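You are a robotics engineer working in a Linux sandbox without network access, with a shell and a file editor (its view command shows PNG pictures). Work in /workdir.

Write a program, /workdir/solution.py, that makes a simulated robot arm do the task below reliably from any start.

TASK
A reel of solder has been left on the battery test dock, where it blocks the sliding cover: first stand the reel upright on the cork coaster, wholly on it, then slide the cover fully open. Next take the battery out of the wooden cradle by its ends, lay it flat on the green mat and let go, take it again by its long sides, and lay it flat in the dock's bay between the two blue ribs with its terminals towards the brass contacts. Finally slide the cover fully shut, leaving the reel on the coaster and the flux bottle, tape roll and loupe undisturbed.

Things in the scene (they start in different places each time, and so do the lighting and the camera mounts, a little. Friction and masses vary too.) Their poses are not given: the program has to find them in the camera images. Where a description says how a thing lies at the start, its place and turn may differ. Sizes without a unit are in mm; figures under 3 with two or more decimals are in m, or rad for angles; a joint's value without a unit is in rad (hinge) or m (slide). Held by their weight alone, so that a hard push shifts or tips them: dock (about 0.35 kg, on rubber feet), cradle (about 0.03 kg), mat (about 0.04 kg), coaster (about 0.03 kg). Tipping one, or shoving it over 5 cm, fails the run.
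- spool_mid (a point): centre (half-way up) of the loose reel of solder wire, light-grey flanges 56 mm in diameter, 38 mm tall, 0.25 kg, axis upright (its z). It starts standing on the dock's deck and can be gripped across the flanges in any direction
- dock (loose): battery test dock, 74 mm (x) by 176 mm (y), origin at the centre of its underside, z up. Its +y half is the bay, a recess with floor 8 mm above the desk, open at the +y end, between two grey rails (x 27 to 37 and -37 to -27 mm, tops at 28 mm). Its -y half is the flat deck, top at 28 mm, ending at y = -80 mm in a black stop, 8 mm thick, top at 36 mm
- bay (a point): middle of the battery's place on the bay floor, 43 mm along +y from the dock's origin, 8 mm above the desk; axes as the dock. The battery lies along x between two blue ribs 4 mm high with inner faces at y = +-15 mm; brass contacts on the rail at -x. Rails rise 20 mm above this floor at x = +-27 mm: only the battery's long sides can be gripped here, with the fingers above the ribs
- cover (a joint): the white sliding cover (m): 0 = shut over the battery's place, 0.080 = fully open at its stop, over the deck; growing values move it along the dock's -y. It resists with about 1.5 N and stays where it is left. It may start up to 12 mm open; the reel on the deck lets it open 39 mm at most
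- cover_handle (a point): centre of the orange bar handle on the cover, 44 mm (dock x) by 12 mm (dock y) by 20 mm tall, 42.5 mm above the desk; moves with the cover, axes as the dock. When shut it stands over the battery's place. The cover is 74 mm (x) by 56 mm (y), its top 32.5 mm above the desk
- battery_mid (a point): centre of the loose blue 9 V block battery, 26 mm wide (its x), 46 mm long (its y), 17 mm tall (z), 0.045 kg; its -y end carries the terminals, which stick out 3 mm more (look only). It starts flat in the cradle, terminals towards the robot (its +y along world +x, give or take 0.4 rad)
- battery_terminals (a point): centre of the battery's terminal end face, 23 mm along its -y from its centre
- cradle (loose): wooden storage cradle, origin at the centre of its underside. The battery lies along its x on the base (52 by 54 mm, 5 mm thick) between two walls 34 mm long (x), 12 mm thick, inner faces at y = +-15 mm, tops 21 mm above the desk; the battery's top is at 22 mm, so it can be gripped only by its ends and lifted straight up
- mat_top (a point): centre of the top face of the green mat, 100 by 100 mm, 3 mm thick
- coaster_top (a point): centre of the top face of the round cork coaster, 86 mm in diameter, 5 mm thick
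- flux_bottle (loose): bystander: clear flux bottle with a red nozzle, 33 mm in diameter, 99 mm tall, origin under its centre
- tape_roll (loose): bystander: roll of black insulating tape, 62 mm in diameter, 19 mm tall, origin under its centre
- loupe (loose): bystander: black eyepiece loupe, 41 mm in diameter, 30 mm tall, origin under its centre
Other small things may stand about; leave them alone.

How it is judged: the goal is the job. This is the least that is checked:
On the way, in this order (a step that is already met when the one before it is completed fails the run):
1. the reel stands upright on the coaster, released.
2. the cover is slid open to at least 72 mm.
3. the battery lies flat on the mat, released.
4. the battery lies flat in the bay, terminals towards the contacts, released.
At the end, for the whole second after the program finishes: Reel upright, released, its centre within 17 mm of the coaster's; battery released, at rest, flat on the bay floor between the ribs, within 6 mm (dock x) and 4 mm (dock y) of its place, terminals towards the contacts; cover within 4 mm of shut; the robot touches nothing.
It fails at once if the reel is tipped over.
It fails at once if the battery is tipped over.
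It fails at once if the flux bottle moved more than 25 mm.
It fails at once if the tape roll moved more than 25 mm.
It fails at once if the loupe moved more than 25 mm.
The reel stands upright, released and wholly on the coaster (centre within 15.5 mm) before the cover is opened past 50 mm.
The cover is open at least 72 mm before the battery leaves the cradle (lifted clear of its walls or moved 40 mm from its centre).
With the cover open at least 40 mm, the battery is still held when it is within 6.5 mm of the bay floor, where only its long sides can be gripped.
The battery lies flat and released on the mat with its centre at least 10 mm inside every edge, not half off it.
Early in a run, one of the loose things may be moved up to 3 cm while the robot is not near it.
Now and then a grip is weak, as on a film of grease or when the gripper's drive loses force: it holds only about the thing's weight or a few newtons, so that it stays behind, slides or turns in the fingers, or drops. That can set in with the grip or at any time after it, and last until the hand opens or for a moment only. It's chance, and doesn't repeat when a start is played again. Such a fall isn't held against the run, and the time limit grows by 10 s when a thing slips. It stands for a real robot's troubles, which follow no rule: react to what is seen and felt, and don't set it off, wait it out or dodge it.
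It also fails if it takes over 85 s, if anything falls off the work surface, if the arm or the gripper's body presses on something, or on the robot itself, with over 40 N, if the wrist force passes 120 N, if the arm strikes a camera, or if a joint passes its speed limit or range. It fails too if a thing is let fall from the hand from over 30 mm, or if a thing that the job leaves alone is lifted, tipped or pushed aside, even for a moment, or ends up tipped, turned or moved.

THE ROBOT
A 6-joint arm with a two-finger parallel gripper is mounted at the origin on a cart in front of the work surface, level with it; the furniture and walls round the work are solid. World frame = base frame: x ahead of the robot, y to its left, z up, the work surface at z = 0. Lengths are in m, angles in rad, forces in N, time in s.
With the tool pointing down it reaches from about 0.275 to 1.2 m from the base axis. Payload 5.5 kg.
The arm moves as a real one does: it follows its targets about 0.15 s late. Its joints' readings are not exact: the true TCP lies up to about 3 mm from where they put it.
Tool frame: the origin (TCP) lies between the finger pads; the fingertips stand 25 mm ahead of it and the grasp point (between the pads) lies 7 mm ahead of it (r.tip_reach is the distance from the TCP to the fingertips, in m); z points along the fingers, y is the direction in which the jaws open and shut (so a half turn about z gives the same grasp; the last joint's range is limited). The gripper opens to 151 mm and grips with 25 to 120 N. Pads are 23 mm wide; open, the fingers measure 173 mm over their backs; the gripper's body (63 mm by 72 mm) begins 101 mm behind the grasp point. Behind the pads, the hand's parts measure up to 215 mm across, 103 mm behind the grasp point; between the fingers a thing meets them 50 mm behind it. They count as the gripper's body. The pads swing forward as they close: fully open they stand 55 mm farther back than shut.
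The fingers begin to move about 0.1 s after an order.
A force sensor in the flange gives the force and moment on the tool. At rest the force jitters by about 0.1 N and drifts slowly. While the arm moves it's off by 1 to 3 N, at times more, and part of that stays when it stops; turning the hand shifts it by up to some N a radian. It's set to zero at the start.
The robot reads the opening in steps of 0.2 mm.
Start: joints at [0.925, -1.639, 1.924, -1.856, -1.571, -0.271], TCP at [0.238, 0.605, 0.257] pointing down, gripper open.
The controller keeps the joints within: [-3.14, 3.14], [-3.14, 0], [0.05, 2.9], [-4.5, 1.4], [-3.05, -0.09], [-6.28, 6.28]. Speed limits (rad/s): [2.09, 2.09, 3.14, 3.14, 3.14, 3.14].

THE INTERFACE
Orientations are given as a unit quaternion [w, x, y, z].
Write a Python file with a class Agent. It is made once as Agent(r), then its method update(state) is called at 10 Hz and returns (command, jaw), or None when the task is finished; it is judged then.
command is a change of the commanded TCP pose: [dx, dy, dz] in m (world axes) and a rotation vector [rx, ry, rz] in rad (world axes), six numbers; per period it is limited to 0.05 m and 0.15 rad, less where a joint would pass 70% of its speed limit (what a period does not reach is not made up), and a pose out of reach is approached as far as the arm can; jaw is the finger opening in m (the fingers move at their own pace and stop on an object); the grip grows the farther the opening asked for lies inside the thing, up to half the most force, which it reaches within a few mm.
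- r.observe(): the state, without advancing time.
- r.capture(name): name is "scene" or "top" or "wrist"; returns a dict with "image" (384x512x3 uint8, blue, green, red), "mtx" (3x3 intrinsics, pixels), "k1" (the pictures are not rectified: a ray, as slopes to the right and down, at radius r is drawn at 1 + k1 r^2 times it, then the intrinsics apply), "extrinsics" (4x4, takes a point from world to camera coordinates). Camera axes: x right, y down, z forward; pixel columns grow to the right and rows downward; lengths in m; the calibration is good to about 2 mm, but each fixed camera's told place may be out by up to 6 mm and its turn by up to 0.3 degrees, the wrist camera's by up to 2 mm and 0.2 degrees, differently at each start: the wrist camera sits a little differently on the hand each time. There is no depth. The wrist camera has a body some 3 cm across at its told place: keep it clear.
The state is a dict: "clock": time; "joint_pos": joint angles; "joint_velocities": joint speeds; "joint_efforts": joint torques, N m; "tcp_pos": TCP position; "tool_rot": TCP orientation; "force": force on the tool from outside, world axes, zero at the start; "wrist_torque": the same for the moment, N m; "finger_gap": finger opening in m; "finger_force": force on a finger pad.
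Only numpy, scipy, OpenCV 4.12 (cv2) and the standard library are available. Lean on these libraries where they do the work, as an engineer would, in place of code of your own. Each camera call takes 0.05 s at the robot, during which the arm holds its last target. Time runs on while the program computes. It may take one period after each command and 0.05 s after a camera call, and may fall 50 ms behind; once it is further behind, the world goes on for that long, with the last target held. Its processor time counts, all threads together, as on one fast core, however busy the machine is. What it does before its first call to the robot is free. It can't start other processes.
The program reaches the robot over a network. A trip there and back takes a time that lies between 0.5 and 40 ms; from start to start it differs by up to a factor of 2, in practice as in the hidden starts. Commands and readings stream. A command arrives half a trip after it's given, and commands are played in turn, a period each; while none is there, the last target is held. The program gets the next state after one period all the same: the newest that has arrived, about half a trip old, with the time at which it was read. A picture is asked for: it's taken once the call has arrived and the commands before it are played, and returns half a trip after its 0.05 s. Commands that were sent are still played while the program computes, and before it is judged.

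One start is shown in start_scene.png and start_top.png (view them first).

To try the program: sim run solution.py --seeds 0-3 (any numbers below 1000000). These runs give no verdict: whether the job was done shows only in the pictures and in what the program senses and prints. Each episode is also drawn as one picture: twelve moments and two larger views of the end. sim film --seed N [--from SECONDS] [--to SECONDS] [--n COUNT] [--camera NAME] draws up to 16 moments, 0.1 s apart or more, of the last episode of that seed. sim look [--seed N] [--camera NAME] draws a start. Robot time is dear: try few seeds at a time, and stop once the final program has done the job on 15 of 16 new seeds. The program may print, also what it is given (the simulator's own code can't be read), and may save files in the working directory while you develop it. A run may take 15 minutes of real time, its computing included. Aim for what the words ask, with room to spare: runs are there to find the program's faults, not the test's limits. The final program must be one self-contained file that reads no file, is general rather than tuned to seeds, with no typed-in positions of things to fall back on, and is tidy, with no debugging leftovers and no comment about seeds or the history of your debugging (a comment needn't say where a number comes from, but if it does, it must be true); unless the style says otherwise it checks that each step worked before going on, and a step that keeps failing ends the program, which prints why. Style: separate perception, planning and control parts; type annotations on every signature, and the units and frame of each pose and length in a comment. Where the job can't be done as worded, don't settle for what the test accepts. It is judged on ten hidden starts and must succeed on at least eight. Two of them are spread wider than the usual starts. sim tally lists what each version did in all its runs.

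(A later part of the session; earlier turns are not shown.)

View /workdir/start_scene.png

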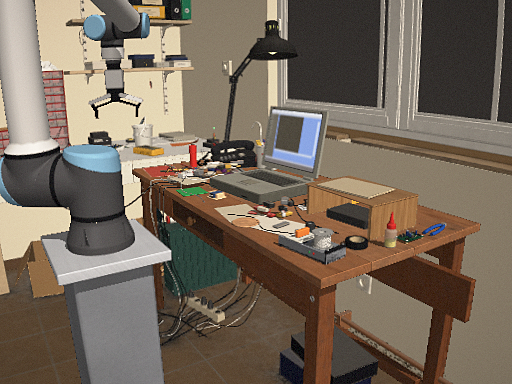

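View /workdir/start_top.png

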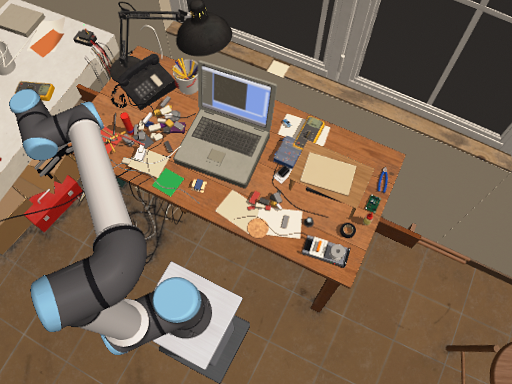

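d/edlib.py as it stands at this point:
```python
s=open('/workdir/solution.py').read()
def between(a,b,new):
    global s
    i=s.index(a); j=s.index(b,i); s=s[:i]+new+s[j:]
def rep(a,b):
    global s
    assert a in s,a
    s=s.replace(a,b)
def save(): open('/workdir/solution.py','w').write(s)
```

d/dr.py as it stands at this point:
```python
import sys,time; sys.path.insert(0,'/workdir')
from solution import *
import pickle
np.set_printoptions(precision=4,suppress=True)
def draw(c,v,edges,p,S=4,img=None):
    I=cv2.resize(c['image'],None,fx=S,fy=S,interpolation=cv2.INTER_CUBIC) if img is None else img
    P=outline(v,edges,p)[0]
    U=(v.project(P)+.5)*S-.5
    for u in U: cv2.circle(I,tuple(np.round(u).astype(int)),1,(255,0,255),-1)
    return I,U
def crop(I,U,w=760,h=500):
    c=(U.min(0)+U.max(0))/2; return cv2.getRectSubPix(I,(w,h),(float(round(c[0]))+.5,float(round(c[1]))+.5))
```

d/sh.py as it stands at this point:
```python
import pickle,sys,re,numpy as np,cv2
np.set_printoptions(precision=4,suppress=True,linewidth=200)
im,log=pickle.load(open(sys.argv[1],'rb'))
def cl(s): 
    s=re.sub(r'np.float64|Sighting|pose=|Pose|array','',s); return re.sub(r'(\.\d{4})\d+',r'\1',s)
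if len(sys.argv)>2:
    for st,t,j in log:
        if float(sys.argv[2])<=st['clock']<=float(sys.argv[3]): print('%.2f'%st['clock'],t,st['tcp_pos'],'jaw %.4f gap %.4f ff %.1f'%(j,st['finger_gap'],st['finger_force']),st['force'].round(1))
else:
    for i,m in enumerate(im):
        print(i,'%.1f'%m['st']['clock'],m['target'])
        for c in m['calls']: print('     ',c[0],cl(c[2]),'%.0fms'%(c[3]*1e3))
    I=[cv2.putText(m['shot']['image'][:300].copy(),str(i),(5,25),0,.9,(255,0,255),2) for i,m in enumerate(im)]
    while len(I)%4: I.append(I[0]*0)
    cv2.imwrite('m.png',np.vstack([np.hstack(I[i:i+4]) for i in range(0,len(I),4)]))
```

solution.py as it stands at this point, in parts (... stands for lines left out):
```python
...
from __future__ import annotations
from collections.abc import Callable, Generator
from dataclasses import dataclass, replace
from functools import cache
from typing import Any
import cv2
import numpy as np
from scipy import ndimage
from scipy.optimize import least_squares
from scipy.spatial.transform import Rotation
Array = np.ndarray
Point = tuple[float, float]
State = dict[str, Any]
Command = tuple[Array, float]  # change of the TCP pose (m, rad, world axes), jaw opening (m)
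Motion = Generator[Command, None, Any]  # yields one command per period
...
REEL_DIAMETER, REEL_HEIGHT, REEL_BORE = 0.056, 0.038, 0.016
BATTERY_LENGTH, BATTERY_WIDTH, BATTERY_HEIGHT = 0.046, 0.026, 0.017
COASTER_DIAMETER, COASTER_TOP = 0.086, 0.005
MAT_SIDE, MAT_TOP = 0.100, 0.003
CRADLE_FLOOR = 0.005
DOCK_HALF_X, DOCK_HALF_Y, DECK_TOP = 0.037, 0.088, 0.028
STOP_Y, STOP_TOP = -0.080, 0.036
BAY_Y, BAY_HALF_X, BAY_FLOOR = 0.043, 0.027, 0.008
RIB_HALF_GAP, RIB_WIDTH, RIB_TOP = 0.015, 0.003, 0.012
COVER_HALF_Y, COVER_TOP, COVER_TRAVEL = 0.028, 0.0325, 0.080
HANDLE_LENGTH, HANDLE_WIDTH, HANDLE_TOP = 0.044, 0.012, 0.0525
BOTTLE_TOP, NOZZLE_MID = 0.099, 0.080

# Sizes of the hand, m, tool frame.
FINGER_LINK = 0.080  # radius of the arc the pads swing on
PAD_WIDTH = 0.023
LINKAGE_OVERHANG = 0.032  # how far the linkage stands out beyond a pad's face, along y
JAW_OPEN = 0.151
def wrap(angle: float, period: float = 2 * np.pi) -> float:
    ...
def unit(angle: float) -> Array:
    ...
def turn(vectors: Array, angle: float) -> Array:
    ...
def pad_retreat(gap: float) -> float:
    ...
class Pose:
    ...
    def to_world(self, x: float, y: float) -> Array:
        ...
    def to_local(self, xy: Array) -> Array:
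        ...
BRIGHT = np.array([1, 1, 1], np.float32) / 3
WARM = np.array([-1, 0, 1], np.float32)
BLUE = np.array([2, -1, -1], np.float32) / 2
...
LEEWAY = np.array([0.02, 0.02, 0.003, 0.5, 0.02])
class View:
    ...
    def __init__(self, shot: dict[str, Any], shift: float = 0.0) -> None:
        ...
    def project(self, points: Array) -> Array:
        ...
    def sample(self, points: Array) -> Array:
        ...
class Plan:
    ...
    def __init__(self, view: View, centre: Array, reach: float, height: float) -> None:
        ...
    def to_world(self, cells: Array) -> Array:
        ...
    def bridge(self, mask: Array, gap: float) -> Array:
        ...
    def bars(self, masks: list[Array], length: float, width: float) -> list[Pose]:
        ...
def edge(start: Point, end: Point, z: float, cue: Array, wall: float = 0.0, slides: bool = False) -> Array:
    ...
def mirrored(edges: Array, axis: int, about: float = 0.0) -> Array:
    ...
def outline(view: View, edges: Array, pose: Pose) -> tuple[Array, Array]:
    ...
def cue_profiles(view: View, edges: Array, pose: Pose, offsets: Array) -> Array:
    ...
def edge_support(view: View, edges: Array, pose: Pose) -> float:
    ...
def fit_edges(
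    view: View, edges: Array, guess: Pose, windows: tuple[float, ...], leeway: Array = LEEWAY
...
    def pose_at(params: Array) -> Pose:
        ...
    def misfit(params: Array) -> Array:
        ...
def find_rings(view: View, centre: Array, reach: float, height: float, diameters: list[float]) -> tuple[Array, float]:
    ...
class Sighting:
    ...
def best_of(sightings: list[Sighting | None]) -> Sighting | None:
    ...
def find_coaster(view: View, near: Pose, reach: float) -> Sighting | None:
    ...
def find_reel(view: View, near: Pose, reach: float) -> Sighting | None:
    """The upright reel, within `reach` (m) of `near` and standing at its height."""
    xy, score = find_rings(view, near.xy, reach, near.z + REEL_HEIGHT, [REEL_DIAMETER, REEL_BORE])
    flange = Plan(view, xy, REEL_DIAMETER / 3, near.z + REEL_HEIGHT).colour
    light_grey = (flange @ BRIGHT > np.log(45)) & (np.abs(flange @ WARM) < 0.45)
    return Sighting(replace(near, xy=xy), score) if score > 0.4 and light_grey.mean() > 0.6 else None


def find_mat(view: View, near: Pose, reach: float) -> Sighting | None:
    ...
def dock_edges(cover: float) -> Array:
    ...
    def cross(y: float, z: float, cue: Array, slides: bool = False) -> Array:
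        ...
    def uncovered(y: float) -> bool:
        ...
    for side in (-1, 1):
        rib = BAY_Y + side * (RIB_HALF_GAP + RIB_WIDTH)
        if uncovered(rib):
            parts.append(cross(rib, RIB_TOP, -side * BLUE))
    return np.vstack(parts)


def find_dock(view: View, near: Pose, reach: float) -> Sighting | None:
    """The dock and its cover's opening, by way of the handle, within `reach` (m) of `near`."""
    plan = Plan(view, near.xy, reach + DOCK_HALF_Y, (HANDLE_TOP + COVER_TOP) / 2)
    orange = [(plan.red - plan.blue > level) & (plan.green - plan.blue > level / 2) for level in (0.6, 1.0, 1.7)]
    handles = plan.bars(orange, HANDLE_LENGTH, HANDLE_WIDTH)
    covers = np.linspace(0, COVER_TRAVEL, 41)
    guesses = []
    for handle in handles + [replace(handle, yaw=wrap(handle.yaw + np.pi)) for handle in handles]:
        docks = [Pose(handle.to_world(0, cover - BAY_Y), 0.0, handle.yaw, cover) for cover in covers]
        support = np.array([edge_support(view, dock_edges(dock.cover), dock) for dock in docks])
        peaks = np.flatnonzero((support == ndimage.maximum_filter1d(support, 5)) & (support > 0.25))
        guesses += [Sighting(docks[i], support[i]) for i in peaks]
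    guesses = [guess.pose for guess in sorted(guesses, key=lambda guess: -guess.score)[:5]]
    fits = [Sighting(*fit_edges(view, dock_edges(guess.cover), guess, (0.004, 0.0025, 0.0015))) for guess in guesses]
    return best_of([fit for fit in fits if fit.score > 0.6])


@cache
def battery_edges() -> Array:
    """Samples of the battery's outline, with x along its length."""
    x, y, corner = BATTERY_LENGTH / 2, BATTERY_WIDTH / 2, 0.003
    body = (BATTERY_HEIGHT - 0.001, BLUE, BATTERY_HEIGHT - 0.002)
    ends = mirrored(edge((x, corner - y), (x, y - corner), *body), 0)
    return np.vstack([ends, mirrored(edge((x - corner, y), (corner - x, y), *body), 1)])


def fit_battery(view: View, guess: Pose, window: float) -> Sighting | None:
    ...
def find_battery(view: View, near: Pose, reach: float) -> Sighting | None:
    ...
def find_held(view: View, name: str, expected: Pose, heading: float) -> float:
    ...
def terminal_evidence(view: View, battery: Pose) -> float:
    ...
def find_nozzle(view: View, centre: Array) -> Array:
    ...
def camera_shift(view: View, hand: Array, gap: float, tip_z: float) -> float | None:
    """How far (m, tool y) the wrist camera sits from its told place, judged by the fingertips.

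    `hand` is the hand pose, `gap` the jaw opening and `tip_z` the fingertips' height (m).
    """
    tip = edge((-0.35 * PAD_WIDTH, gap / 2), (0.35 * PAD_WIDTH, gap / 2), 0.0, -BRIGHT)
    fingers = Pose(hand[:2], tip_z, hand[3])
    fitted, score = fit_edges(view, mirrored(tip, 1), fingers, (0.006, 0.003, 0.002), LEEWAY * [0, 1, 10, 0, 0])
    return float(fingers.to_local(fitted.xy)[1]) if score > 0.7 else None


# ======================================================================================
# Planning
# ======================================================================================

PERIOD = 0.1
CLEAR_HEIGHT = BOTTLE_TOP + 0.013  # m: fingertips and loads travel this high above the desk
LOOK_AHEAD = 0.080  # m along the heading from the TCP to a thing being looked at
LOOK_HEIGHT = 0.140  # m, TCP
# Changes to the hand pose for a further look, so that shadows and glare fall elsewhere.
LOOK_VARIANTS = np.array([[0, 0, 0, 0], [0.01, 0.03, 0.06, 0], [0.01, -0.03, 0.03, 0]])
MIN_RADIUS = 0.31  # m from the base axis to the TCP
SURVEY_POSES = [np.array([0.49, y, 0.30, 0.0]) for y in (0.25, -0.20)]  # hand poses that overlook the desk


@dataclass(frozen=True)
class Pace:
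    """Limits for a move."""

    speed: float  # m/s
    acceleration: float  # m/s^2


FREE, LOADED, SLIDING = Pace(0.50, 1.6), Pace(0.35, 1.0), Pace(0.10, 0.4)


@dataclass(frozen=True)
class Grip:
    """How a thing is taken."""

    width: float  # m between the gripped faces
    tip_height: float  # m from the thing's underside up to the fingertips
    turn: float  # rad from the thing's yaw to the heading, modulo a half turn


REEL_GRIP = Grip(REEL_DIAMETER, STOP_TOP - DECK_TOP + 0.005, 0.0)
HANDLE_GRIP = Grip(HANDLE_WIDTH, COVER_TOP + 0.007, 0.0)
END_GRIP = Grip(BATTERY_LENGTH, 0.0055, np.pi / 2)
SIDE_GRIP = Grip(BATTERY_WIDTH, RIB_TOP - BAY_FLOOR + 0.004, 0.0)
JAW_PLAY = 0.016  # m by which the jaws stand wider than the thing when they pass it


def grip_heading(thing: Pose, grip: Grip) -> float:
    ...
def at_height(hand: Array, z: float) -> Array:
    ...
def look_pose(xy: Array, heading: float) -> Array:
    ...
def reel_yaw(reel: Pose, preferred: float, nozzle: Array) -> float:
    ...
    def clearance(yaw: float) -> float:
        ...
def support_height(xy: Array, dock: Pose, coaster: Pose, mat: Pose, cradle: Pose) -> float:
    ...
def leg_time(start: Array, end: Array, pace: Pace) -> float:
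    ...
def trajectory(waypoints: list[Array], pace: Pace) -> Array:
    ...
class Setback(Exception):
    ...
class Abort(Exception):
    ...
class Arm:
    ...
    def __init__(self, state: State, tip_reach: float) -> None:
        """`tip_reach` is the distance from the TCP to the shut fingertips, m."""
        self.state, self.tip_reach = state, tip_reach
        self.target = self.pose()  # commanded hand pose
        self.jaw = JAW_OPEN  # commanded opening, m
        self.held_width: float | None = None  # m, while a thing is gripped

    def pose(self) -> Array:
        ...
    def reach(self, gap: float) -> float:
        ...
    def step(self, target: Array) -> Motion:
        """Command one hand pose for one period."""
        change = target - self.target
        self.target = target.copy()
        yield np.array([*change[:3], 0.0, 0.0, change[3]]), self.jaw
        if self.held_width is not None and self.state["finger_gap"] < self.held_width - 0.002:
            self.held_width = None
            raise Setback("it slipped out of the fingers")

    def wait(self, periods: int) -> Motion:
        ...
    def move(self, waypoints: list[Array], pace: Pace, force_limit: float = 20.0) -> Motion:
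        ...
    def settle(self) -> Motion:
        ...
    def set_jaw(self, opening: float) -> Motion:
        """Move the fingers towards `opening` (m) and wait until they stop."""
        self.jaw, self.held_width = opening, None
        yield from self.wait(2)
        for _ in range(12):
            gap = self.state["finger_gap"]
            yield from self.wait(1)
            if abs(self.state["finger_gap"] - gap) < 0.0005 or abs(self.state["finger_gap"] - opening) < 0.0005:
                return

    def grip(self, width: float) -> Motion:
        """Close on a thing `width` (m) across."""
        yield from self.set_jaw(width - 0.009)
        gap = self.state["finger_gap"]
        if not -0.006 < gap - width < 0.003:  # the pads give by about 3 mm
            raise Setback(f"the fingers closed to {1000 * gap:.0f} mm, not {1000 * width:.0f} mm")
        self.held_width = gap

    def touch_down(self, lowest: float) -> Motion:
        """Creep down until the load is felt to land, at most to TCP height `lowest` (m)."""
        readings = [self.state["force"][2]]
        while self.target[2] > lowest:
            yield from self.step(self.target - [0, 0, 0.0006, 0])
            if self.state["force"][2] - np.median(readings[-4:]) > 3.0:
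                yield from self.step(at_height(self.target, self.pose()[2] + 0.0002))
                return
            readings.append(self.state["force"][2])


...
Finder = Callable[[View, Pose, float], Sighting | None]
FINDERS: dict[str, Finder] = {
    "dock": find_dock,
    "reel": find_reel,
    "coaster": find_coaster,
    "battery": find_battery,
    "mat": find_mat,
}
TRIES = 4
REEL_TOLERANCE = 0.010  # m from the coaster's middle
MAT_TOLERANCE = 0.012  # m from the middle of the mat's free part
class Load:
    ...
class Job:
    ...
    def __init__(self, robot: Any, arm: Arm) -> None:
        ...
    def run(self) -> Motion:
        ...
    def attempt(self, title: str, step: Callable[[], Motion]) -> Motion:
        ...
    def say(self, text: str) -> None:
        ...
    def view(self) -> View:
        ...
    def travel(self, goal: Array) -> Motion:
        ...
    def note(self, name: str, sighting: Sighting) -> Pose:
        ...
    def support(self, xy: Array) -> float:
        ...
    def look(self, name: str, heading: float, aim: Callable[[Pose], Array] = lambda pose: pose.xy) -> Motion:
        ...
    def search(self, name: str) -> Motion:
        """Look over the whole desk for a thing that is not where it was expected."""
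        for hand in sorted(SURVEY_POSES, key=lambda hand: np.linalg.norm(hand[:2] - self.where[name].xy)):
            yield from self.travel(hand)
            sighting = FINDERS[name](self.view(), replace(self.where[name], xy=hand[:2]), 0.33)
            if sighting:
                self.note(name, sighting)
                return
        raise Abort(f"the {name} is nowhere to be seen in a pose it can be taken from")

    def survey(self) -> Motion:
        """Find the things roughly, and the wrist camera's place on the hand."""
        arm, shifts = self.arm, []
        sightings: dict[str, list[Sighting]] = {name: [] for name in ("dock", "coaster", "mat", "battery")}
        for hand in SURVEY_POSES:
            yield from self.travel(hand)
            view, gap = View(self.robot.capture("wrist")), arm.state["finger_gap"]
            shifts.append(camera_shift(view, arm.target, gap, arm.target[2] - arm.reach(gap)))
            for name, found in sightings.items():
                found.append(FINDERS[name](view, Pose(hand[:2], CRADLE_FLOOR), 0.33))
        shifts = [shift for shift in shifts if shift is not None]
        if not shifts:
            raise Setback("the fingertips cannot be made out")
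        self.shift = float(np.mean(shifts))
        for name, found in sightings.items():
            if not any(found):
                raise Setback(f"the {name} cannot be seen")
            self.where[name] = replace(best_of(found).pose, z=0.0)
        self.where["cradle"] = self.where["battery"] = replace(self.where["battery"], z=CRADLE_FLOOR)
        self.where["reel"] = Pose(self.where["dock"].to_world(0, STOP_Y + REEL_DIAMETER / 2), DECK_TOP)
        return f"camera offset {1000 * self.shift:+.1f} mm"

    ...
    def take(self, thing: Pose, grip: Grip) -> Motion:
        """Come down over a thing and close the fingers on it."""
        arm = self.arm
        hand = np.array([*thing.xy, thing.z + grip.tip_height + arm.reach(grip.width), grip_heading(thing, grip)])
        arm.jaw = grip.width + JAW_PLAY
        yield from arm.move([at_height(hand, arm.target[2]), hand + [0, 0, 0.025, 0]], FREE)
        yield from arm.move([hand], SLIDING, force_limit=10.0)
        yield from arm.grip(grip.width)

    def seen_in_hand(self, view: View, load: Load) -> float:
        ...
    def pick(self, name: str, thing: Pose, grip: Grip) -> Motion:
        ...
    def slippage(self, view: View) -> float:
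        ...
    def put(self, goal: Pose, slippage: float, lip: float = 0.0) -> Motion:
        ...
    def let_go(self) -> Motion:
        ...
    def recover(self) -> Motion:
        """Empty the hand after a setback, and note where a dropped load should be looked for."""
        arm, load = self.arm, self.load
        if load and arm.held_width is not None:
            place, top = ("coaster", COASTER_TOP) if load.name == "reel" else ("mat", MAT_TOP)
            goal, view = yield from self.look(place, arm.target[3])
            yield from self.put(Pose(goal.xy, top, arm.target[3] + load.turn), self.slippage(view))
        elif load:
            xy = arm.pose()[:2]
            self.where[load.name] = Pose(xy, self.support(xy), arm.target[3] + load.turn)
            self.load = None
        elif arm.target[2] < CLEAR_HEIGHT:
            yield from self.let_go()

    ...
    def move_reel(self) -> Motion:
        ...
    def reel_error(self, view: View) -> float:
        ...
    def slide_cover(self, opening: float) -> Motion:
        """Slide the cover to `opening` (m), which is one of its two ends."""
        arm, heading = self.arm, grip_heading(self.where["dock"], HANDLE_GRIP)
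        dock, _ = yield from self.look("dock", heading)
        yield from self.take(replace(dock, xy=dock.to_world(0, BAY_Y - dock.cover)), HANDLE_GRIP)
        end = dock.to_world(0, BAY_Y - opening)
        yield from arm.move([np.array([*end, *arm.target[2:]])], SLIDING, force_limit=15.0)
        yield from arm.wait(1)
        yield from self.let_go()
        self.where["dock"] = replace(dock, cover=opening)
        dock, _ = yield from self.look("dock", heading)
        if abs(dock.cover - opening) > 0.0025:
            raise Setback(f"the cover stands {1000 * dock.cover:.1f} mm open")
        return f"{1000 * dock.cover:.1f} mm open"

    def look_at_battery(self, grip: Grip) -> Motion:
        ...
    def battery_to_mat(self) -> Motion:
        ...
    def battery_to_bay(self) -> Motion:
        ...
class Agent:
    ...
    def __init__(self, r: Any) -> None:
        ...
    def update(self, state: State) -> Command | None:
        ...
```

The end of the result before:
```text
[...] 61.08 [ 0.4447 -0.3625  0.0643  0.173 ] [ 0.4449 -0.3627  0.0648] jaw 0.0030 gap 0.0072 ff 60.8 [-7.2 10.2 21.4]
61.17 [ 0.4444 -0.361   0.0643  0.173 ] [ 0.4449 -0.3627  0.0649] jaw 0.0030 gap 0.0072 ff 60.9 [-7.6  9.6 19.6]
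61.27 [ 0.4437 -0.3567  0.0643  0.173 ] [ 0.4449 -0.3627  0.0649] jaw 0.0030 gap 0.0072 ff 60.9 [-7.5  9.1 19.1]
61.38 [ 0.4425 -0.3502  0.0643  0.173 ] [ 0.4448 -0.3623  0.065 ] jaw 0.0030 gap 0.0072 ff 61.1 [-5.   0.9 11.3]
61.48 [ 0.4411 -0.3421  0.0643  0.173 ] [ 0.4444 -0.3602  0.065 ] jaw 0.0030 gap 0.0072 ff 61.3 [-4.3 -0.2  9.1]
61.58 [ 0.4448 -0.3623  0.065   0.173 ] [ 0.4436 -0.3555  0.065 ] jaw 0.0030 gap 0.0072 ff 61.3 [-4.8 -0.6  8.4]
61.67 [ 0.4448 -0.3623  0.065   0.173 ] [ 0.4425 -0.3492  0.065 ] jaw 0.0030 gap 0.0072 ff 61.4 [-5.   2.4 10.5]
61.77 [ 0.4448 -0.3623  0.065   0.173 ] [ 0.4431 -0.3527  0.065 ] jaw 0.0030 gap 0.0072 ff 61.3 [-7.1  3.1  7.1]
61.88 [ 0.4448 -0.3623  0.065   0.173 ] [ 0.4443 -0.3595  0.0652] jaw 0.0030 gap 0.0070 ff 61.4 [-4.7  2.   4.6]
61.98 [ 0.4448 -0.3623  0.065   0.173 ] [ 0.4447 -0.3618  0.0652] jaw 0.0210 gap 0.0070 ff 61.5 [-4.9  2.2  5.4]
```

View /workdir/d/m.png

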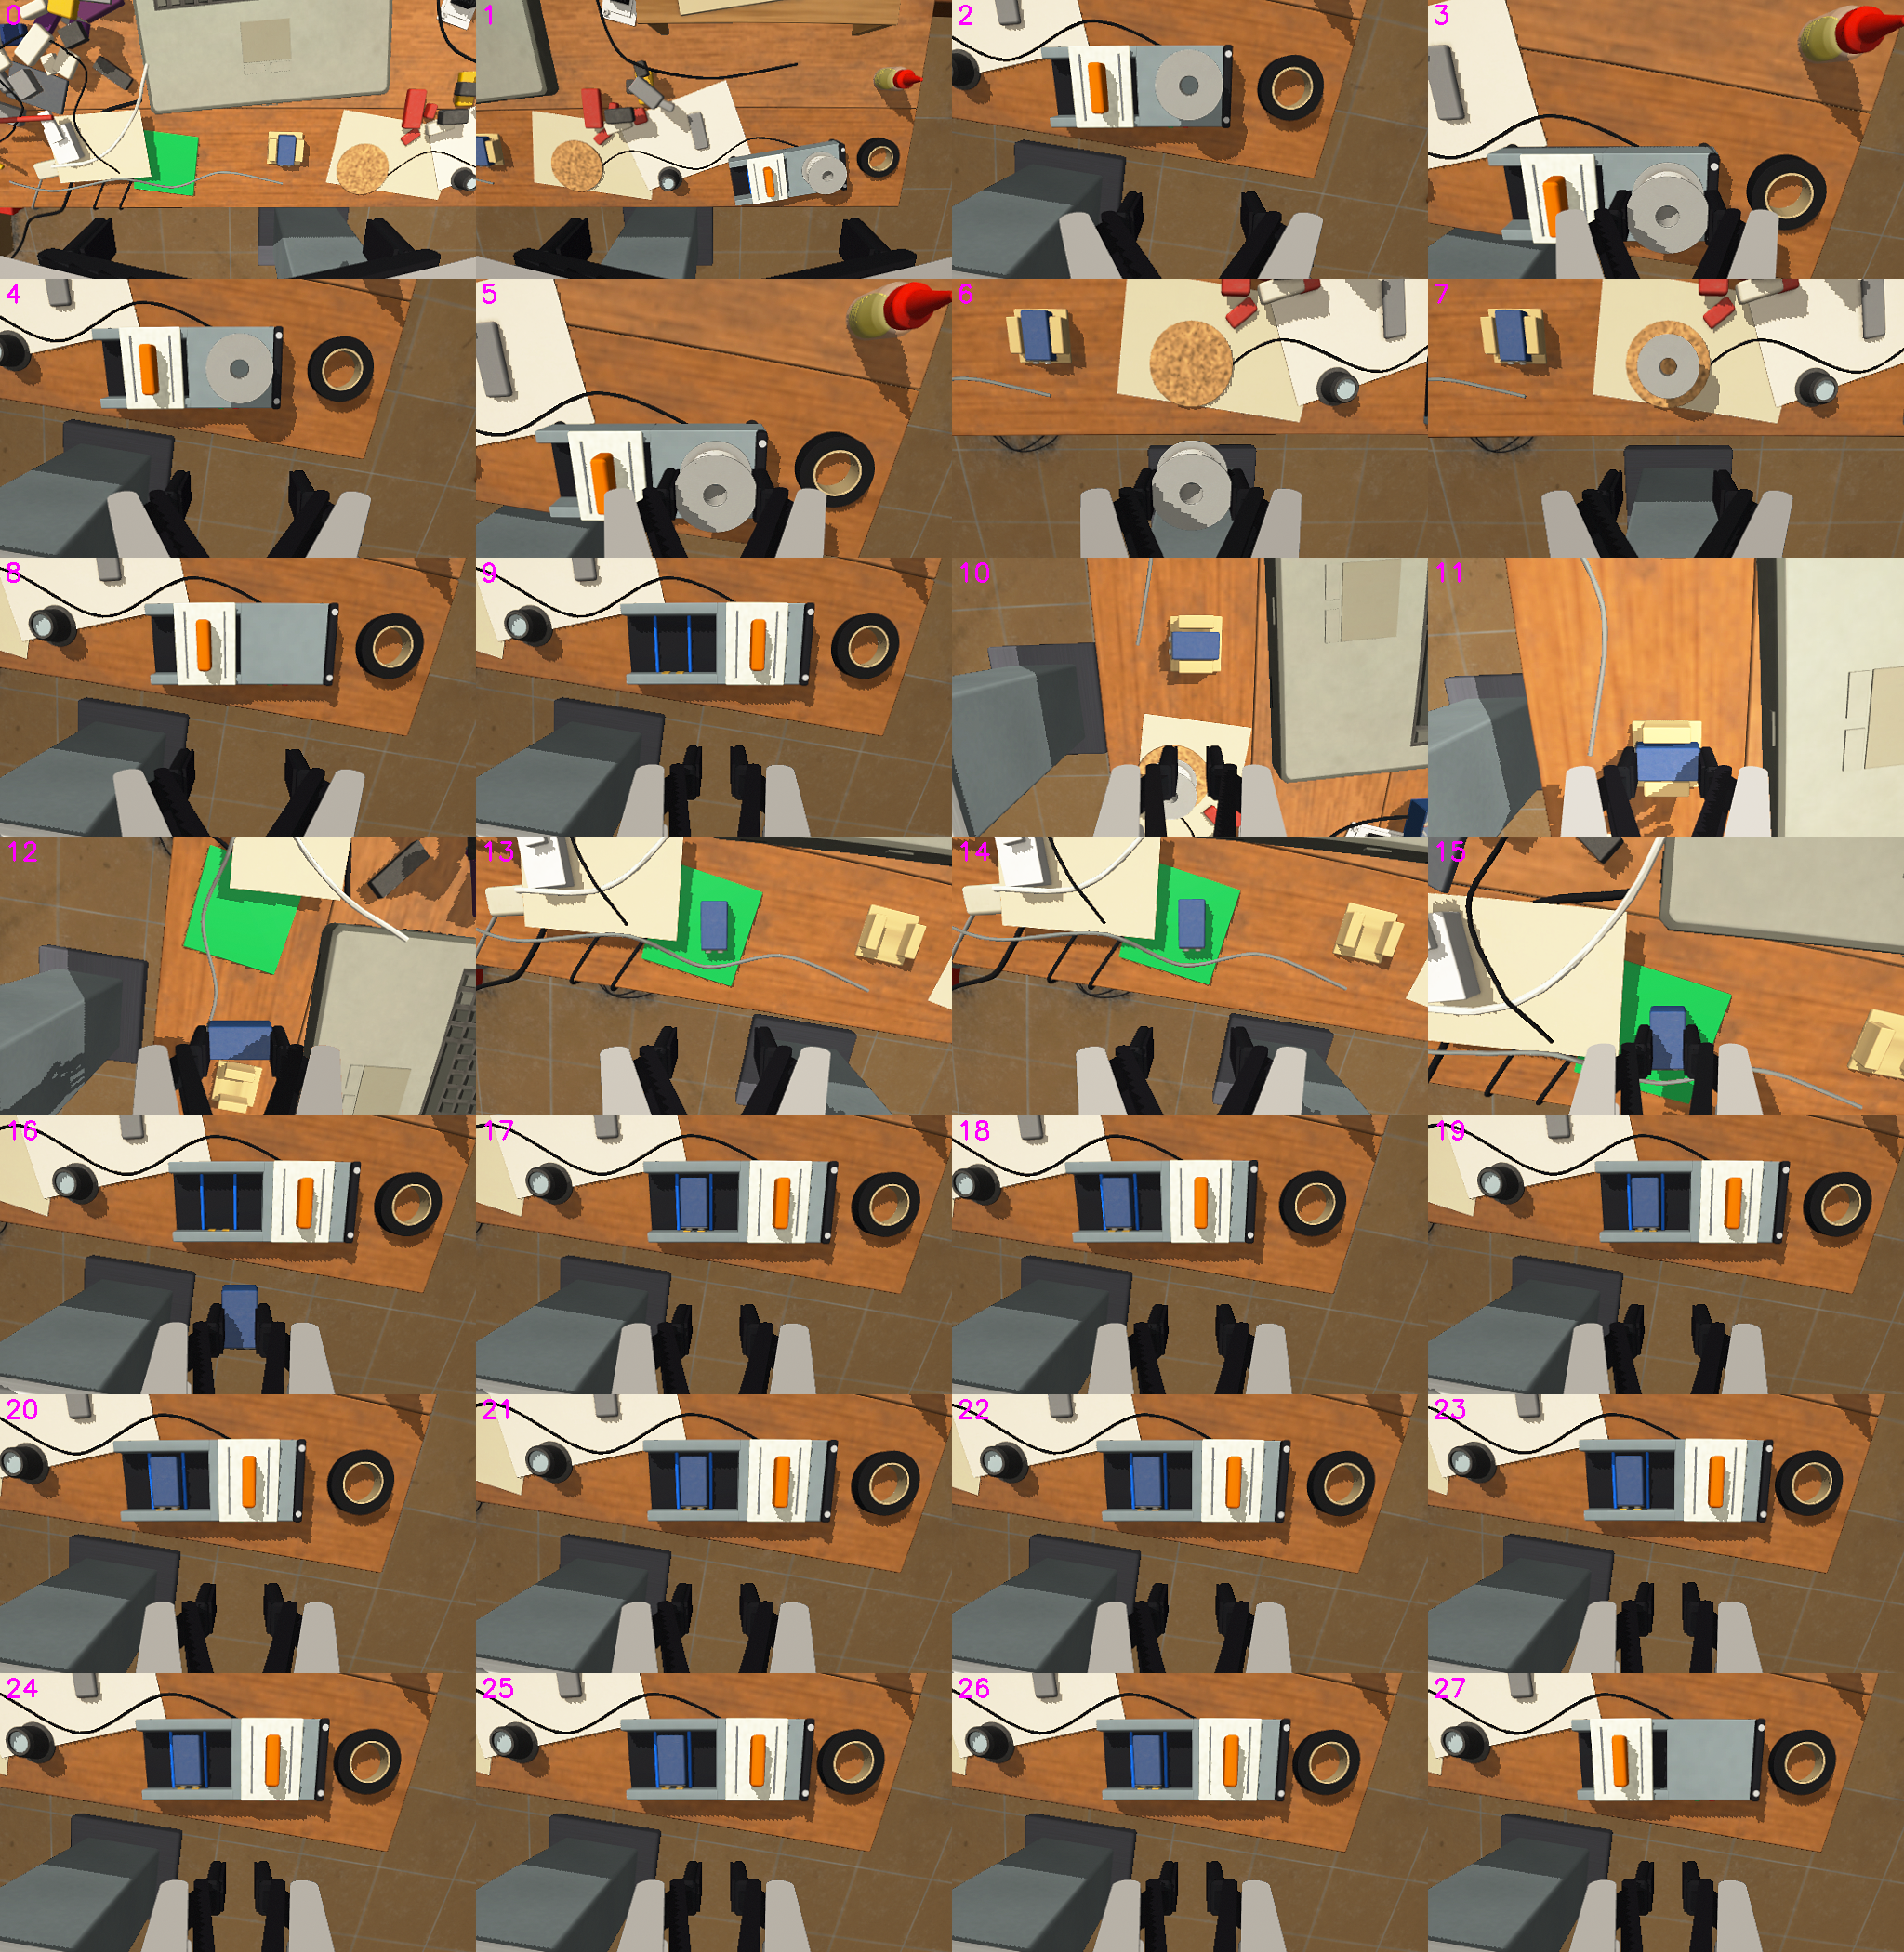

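```bash
cd /workdir/d; cat > ed5.py <<'E'
from edlib import *
between("def find_dock(","@cache\ndef battery_edges",'''def find_dock(view: View, near: Pose, reach: float, max_cover: float = COVER_TRAVEL) -> Sighting | None:
    """The dock within `reach` (m) of `near`, by way of its handle; the cover is open up to `max_cover` (m).

    An open dock looks much like a shut one turned round, so the yaw closer to `near`'s is taken.
    """
    plan = Plan(view, near.xy, reach + DOCK_HALF_Y, (HANDLE_TOP + COVER_TOP) / 2)
    orange = [(plan.red - plan.blue > level) & (plan.green - plan.blue > level / 2) for level in (0.6, 1.0, 1.7)]
    covers = np.arange(0, max_cover + 0.001, 0.002)
    guesses = []
    for bar in plan.bars(orange, HANDLE_LENGTH, HANDLE_WIDTH):
        handle = replace(bar, yaw=wrap(near.yaw + wrap(bar.yaw - near.yaw, np.pi)))
        docks = [Pose(handle.to_world(0, cover - BAY_Y), 0.0, handle.yaw, cover) for cover in covers]
        support = np.array([edge_support(view, dock_edges(dock.cover), dock) for dock in docks])
        peaks = np.flatnonzero((support == ndimage.maximum_filter1d(support, 5)) & (support > 0.25))
        guesses += [Sighting(docks[i], support[i]) for i in peaks]
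    guesses = [near] + [guess.pose for guess in sorted(guesses, key=lambda guess: -guess.score)[:4]]
    fits = [Sighting(*fit_edges(view, dock_edges(guess.cover), guess, (0.004, 0.0025, 0.0015))) for guess in guesses]
    return best_of([fit for fit in fits if fit.score > 0.6])


''')
rep('''COVER_HALF_Y, COVER_TOP, COVER_TRAVEL = 0.028, 0.0325, 0.080''','''COVER_HALF_Y, COVER_TOP, COVER_TRAVEL, COVER_AJAR = 0.028, 0.0325, 0.080, 0.012''')
between("            for name, found in sightings.items():\n                found.append","        shifts = [shift for",'''            middle = Pose(hand[:2], CRADLE_FLOOR)
            for yaw in (0.0, np.pi):
                sightings["dock"].append(find_dock(view, Pose(hand[:2], yaw=yaw), SURVEY_REACH, COVER_AJAR))
            for name in ("coaster", "mat", "battery"):
                sightings[name].append(FINDERS[name](view, middle, SURVEY_REACH))
''')
rep("xy=hand[:2]), 0.33)","xy=hand[:2]), SURVEY_REACH)")
rep("that overlook the desk\n","that overlook the desk\nSURVEY_REACH = 0.33  # m around such a pose that its picture covers\n")
rep("np.log(45)","np.log(40)")
# grips
rep("""    turn: float  # rad from the thing's yaw to the heading, modulo a half turn
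""","""    turn: float  # rad from the thing's yaw to the heading, modulo a half turn
    squeeze: float = 0.009  # m by which the opening asked for lies inside the thing
""")
rep("COVER_TOP + 0.007, 0.0)","COVER_TOP + 0.007, 0.0, squeeze=0.003)")
rep("        self.held_width: float | None = None  # m, while a thing is gripped","        self.gripping = False")
between("        if self.held_width is not None and","    def wait(",'''        if self.gripping and not self.fingers_blocked():
            self.gripping = False
            raise Setback("it slipped out of the fingers")

    def fingers_blocked(self) -> bool:
        """Whether something keeps the fingers from closing as far as they were told."""
        return self.state["finger_gap"] > self.jaw + 0.001 or self.state["finger_force"] > 3.0

''')
rep("self.jaw, self.held_width = opening, None","self.jaw, self.gripping = opening, False")
between("    def grip(self","    def touch_down",'''    def grip(self, grip: Grip) -> Motion:
        """Close on a thing, and check that it is there."""
        yield from self.set_jaw(grip.width - grip.squeeze)
        gap = self.state["finger_gap"]
        if not self.fingers_blocked() or gap > grip.width + 0.003:
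            raise Setback(f"the fingers closed to {1000 * gap:.0f} mm on a {1000 * grip.width:.0f} mm thing")
        self.gripping = True

''')
rep("arm.grip(grip.width)","arm.grip(grip)")
rep("arm.held_width is not None","arm.gripping")
rep("end = dock.to_world(0, BAY_Y - opening)","end = dock.to_world(0, BAY_Y - opening - np.copysign(0.0005, opening - dock.cover))  # snug at the stop")
rep("SLIDING, force_limit=15.0)","SLIDING, force_limit=25.0)")
rep("abs(dock.cover - opening) > 0.0025","abs(dock.cover - opening) > 0.003")
save()
E
python3 ed5.py
cat > t2.py <<'E'
from dr import *
from numpy import array
cv2.setNumThreads(1)
for f in sys.argv[1:]:
    im,log=pickle.load(open(f,'rb')); out=[]
    for i,m in enumerate(im):
        v=View(m['shot']); h=m['target']
        if i<2:
            r=[find_dock(v,Pose(h[:2],yaw=y),.33,.012) for y in (0,np.pi)]; out.append(str([x and (round(x.score,2),round(x.pose.cover*1e3)) for x in r]))
            if any(r): p=best_of(r).pose
        elif any(c[0]=='find_dock' for c in m['calls']):
            r=find_dock(v,p,.045); p=r.pose; out.append('%.1f(%.2f)'%(p.cover*1e3,r.score))
    print(f,*out)
E
OMP_NUM_THREADS=1 python3 t2.py run_218[56]*.pkl run_218466.pkl run_21803*.pkl; python3 sh.py run_218502.pkl 39.8 41.2;python3 sh.py run_218623.pkl 36.8 38; python3 sh.py run_218646.pkl 8 9.3; sim tally
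```

```text
run_218502.pkl [None, None] [(0.81, 11), None] 9.8(0.84) 80.1(0.83) 79.7(0.84) 79.6(0.89) 80.1(0.87) 1.2(0.78)
run_218517.pkl [None, None] [(0.72, 10), None] 10.9(0.85) 80.0(0.78) 79.8(0.78) 79.8(0.74) 80.0(0.86) 79.8(0.75) 79.9(0.84) 79.9(0.76) 80.0(0.81) 79.9(0.78) 80.1(0.80) 79.9(0.79) 77.5(0.78) 1.7(0.80)
run_218529.pkl [None, None] [(0.78, 3), None] 2.3(0.80) 80.1(0.77) 80.1(0.82) 80.0(0.83) 80.1(0.82) 15.1(0.83) 15.0(0.86) 79.9(0.88) 79.6(0.83) 79.6(0.79) 80.0(0.83) 79.9(0.86) 80.0(0.83) 79.9(0.86) 79.9(0.85) 1.1(0.84)
run_218623.pkl [None, None] [(0.81, 4), None] 3.8(0.88) 80.0(0.85) 79.7(0.88) 79.7(0.89) 80.0(0.90) 0.9(0.86)
run_218646.pkl [None, None] [(0.83, 9), None] 9.4(0.81) 80.2(0.81) 79.9(0.80) 79.8(0.81) 80.2(0.83) 0.7(0.77)
run_218466.pkl [None, None] [(0.81, 1), None] 0.3(0.78) 80.1(0.80) 80.2(0.81) 80.3(0.79) 80.1(0.74) 80.2(0.77) 80.2(0.81) 0.6(0.80)
run_218033.pkl [None, None] [(0.87, 12), None] 11.8(0.81) 79.9(0.84) 79.6(0.86) 79.7(0.90) 79.6(0.91) 1.4(0.82)
run_218034.pkl [None, None] [(0.81, 5), None] 5.5(0.82) 80.0(0.80) 79.7(0.85) 79.7(0.85) 80.0(0.82) 0.8(0.81)
run_218036.pkl [None, None] [(0.83, 4), None] 3.7(0.87) 80.0(0.82) 79.8(0.89) 79.7(0.87) 80.0(0.90) 1.2(0.86)
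39.86 [0.443  0.3656 0.0349 0.1189] [0.4429 0.3656 0.0368] jaw 0.0170 gap 0.0421 ff 0.0 [-0.2 -0.2 -0.9]
39.96 [0.443  0.3656 0.0349 0.1189] [0.4429 0.3656 0.0354] jaw 0.0170 gap 0.0421 ff 0.0 [-0.2  0.2 -0.1]
40.06 [0.443  0.3656 0.0349 0.1189] [0.443  0.3656 0.035 ] jaw 0.0170 gap 0.0304 ff 0.0 [-0.4 -0.1 -0.4]
40.16 [0.443  0.3656 0.0349 0.1189] [0.4437 0.3659 0.0356] jaw 0.0170 gap 0.0219 ff 61.1 [-2.6 -1.1 12. ]
40.26 [0.443  0.3656 0.0395 0.1189] [0.4437 0.3659 0.0356] jaw 0.0170 gap 0.0219 ff 61.8 [0.7 0.3 5. ]
40.43 [0.443  0.3656 0.0517 0.1189] [0.443  0.3656 0.0351] jaw 0.0170 gap 0.0259 ff 1.6 [-0.3 -0.  -0.8]
40.53 [0.443  0.3656 0.069  0.1189] [0.4428 0.3655 0.0377] jaw 0.0170 gap 0.0259 ff 1.0 [-0.2  0.2 -1.9]
40.63 [0.443  0.3656 0.089  0.1189] [0.4428 0.3655 0.0457] jaw 0.0170 gap 0.0259 ff 0.4 [ 0.  -0.4 -2. ]
40.73 [0.443  0.3656 0.0958 0.1189] [0.4429 0.3655 0.0594] jaw 0.0170 gap 0.0169 ff 0.0 [-1.7 -0.4 -1.2]
40.83 [0.443  0.3656 0.1114 0.1189] [0.4432 0.3657 0.0767] jaw 0.0170 gap 0.0169 ff 0.0 [ 0.5 -0.5  1.5]
40.93 [0.4429 0.3656 0.1284 0.1189] [0.4434 0.3658 0.0899] jaw 0.0170 gap 0.0169 ff 0.0 [ 0.2 -0.9 -0.6]
41.03 [0.4343 0.3646 0.1396 0.1189] [0.4431 0.3656 0.1027] jaw 0.0170 gap 0.0169 ff 0.0 [-0.9 -0.6 -0.8]
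41.13 [0.4163 0.3624 0.1407 0.1189] [0.4428 0.3657 0.1181] jaw 0.0170 gap 0.0169 ff 0.0 [ 1.1 -0.5 -0.2]
36.86 [0.481  0.1536 0.0349 0.0623] [0.4808 0.1536 0.0355] jaw 0.0170 gap 0.0421 ff 0.0 [ 5.7 -1.2 -0.1]
36.96 [0.481  0.1536 0.0349 0.0623] [0.4809 0.1536 0.0351] jaw 0.0170 gap 0.0331 ff 0.0 [ 5.8 -0.8  0.2]
37.06 [0.481  0.1536 0.0349 0.0623] [0.4817 0.1535 0.0357] jaw 0.0170 gap 0.0219 ff 60.8 [ 2.6 -0.4 12.9]
37.16 [0.481  0.1536 0.0395 0.0623] [0.4817 0.1535 0.0356] jaw 0.0170 gap 0.0219 ff 61.0 [ 2.4 -0.5 14.5]
37.34 [0.481  0.1536 0.0517 0.0623] [0.481  0.1536 0.0351] jaw 0.0170 gap 0.0256 ff 3.8 [ 6.1 -0.6 -0.7]
37.44 [0.481  0.1536 0.069  0.0623] [0.4808 0.1536 0.0369] jaw 0.0170 gap 0.0259 ff 3.3 [ 5.5 -0.7 -1.3]
37.54 [0.481  0.1536 0.089  0.0623] [0.4807 0.1536 0.0439] jaw 0.0170 gap 0.0259 ff 2.3 [ 4.4 -1.4 -1.2]
37.64 [0.481  0.1536 0.0958 0.0623] [0.4808 0.1536 0.0568] jaw 0.0170 gap 0.0172 ff 0.0 [ 6.2 -1.5 -2. ]
37.74 [0.481  0.1536 0.1114 0.0623] [0.4811 0.1536 0.0739] jaw 0.0170 gap 0.0169 ff 0.0 [ 5.2 -0.5 -0.3]
37.84 [0.4808 0.1536 0.1284 0.0623] [0.4815 0.1536 0.088 ] jaw 0.0170 gap 0.0169 ff 0.0 [ 5.6 -0.7 -0. ]
37.94 [0.4722 0.153  0.1396 0.0623] [0.4811 0.1536 0.1003] jaw 0.0170 gap 0.0169 ff 0.0 [ 5.6 -0.9 -0.2]
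8.05 [ 0.4916 -0.3255  0.0609  0.1944] [ 0.4915 -0.3254  0.0628] jaw 0.0470 gap 0.0720 ff 0.0 [ 0.9  0.7 -1.2]
8.15 [ 0.4916 -0.3255  0.0609  0.1944] [ 0.4915 -0.3254  0.0614] jaw 0.0470 gap 0.0720 ff 0.0 [ 0.8  0.3 -0. ]
8.25 [ 0.4916 -0.3255  0.0609  0.1944] [ 0.4915 -0.3255  0.061 ] jaw 0.0470 gap 0.0603 ff 0.0 [ 0.7  0.7 -0.1]
8.35 [ 0.4916 -0.3255  0.0609  0.1944] [ 0.4919 -0.3259  0.0615] jaw 0.0470 gap 0.0535 ff 61.7 [-0.   1.6  8.5]
8.45 [ 0.4916 -0.3255  0.0655  0.1944] [ 0.4919 -0.3259  0.0615] jaw 0.0470 gap 0.0535 ff 61.8 [0.1 1.9 8.6]
8.62 [ 0.4916 -0.3255  0.0773  0.1944] [ 0.4916 -0.3256  0.0612] jaw 0.0470 gap 0.0550 ff 17.5 [ 0.7  0.6 -1.7]
8.72 [ 0.4916 -0.3255  0.0936  0.1944] [ 0.4914 -0.3253  0.0636] jaw 0.0470 gap 0.0550 ff 15.5 [ 0.4  0.8 -2. ]
8.82 [ 0.4916 -0.3255  0.1116  0.1944] [ 0.4913 -0.3252  0.0713] jaw 0.0470 gap 0.0550 ff 10.8 [ 0.6  1.4 -2.6]
8.93 [ 0.4915 -0.3252  0.1286  0.1942] [ 0.4914 -0.3253  0.0844] jaw 0.0470 gap 0.0545 ff 12.0 [ 0.6  0.7 -0.8]
9.03 [ 0.4915 -0.3252  0.1341  0.1942] [ 0.4916 -0.3255  0.1008] jaw 0.0720 gap 0.0471 ff 0.0 [0.5 0.3 0.7]
9.12 [ 0.4889 -0.3257  0.1408  0.1942] [ 0.4917 -0.3256  0.1176] jaw 0.0720 gap 0.0471 ff 0.0 [0.5 0.2 2. ]
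9.22 [ 0.4753 -0.3284  0.1408  0.1942] [ 0.4916 -0.3257  0.1289] jaw 0.0720 gap 0.0588 ff 0.0 [-0.2 -0.3 -0.1]
version 1, probe.py: 1 runs, on seeds 0; peak wrist force 0 N, highest fall 0 mm, largest shift of a thing to be left alone 0 mm
version 2, probe.py: 1 runs, on seeds 0; peak wrist force 84 N, highest fall 0 mm, largest shift of a thing to be left alone 0 mm
version 3, dev.py: 1 runs, on seeds 0; peak wrist force 17 N, highest fall 0 mm, largest shift of a thing to be left alone 0 mm
version 4, dev.py: 2 runs, on seeds 0,22; peak wrist force 24 N, highest fall 0 mm, largest shift of a thing to be left alone 0 mm
version 5, dev.py: 4 runs, on seeds 6-7,20,22; peak wrist force 21 N, highest fall 0 mm, largest shift of a thing to be left alone 0 mm
version 6, dev.py: 6 runs, on seeds 11,20,25-26,101-102; peak wrist force 27 N, highest fall 0 mm, largest shift of a thing to be left alone 0 mm
The program as it stands hasn't run.
```

```bash
cd /workdir; cat > d/inj.py <<'E'
_B=Agent
class Agent(_B):
    n=0; t=None; was=False; key=None
    def update(s,st):
        c=super().update(st)
        if c is None: return c
        g=s.arm.gripping and s.arm.jaw>0.012
        if g and not s.was:
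            s.t=st['clock']; s.key=round(s.arm.jaw*1000); s.d=INJ.pop(s.key,None)
        s.was=g
        if g and s.d is not None and st['clock']-s.t>s.d: return c[0], (s.arm.jaw+0.0105 if st['clock']-s.t<s.d+.4 else c[1])
        return c
E
cat > inj.sh <<'E'
cd /workdir; (cat solution.py d/tail.py; echo "INJ=$2"; cat d/inj.py) > inj_$1.py; sim run inj_$1.py --seeds $1 > d/inj_$1.txt 2>&1
E
sh inj.sh 201 "{47:1.6,17:1.5}" & sh inj.sh 202 "{37:0.9,17:2.5}" & sh inj.sh 203 "{47:1.0,37:1.3}" & wait; cat d/inj_20*.txt
```

```text
seed 201: ran (16.42 s, 0.65 s of it while the program computed)
  peaks (forces smoothed over 0.04 s; joint_speed as a share of its limit): {'wrist_N': 11.11, 'joint_speed': 0.49}
  printed:
      3.9 s  done: find the things (camera offset +1.2 mm)
     10.0 s  setback: stand the reel on the coaster: it slipped out of the fingers
     15.0 s  stopped: the reel is nowhere to be seen in a pose it can be taken from
    d/run_218840.pkl
seed 201 drawn, picture: /workdir/pics/film_18_201.png
1 run
seed 202: ran (61.83 s, 1.12 s of it while the program computed)
  peaks (forces smoothed over 0.04 s; joint_speed as a share of its limit): {'wrist_N': 17.39, 'joint_speed': 0.56}
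  printed:
      4.0 s  done: find the things (camera offset +1.8 mm)
     14.5 s  done: stand the reel on the coaster (0.2 mm off centre)
     21.1 s  done: open the cover (79.9 mm open)
     25.9 s  setback: lay the battery on the mat: it slipped out of the fingers
     38.9 s  done: lay the battery on the mat (2.4 mm from the spot aimed at)
     44.5 s  setback: lay the battery in the bay: the battery has shifted in the fingers
     44.9 s  setback: lay the battery in the bay: it slipped out of the fingers
     54.4 s  done: lay the battery in the bay (-0.0 mm along, +0.0 mm across)
     60.2 s  done: shut the cover (0.0 mm open)
    d/run_218933.pkl
seed 202 drawn, picture: /workdir/pics/film_16_202.png
1 run
seed 203: ran (66.78 s, 0.97 s of it while the program computed)
  peaks (forces smoothed over 0.04 s; joint_speed as a share of its limit): {'wrist_N': 18.31, 'joint_speed': 0.49}
  printed:
      3.7 s  done: find the things (camera offset +0.7 mm)
      9.3 s  setback: stand the reel on the coaster: it slipped out of the fingers
     20.0 s  done: stand the reel on the coaster (0.1 mm off centre)
     26.8 s  done: open the cover (80.2 mm open)
     33.5 s  setback: lay the battery on the mat: it slipped out of the fingers
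     45.0 s  done: lay the battery on the mat (0.9 mm from the spot aimed at)
     48.0 s  setback: lay the battery in the bay: it slipped out of the fingers
     59.4 s  done: lay the battery in the bay (+0.2 mm along, -0.0 mm across)
     65.3 s  done: shut the cover (0.2 mm open)
    d/run_218947.pkl
seed 203 drawn, picture: /workdir/pics/film_17_203.png
1 run
```

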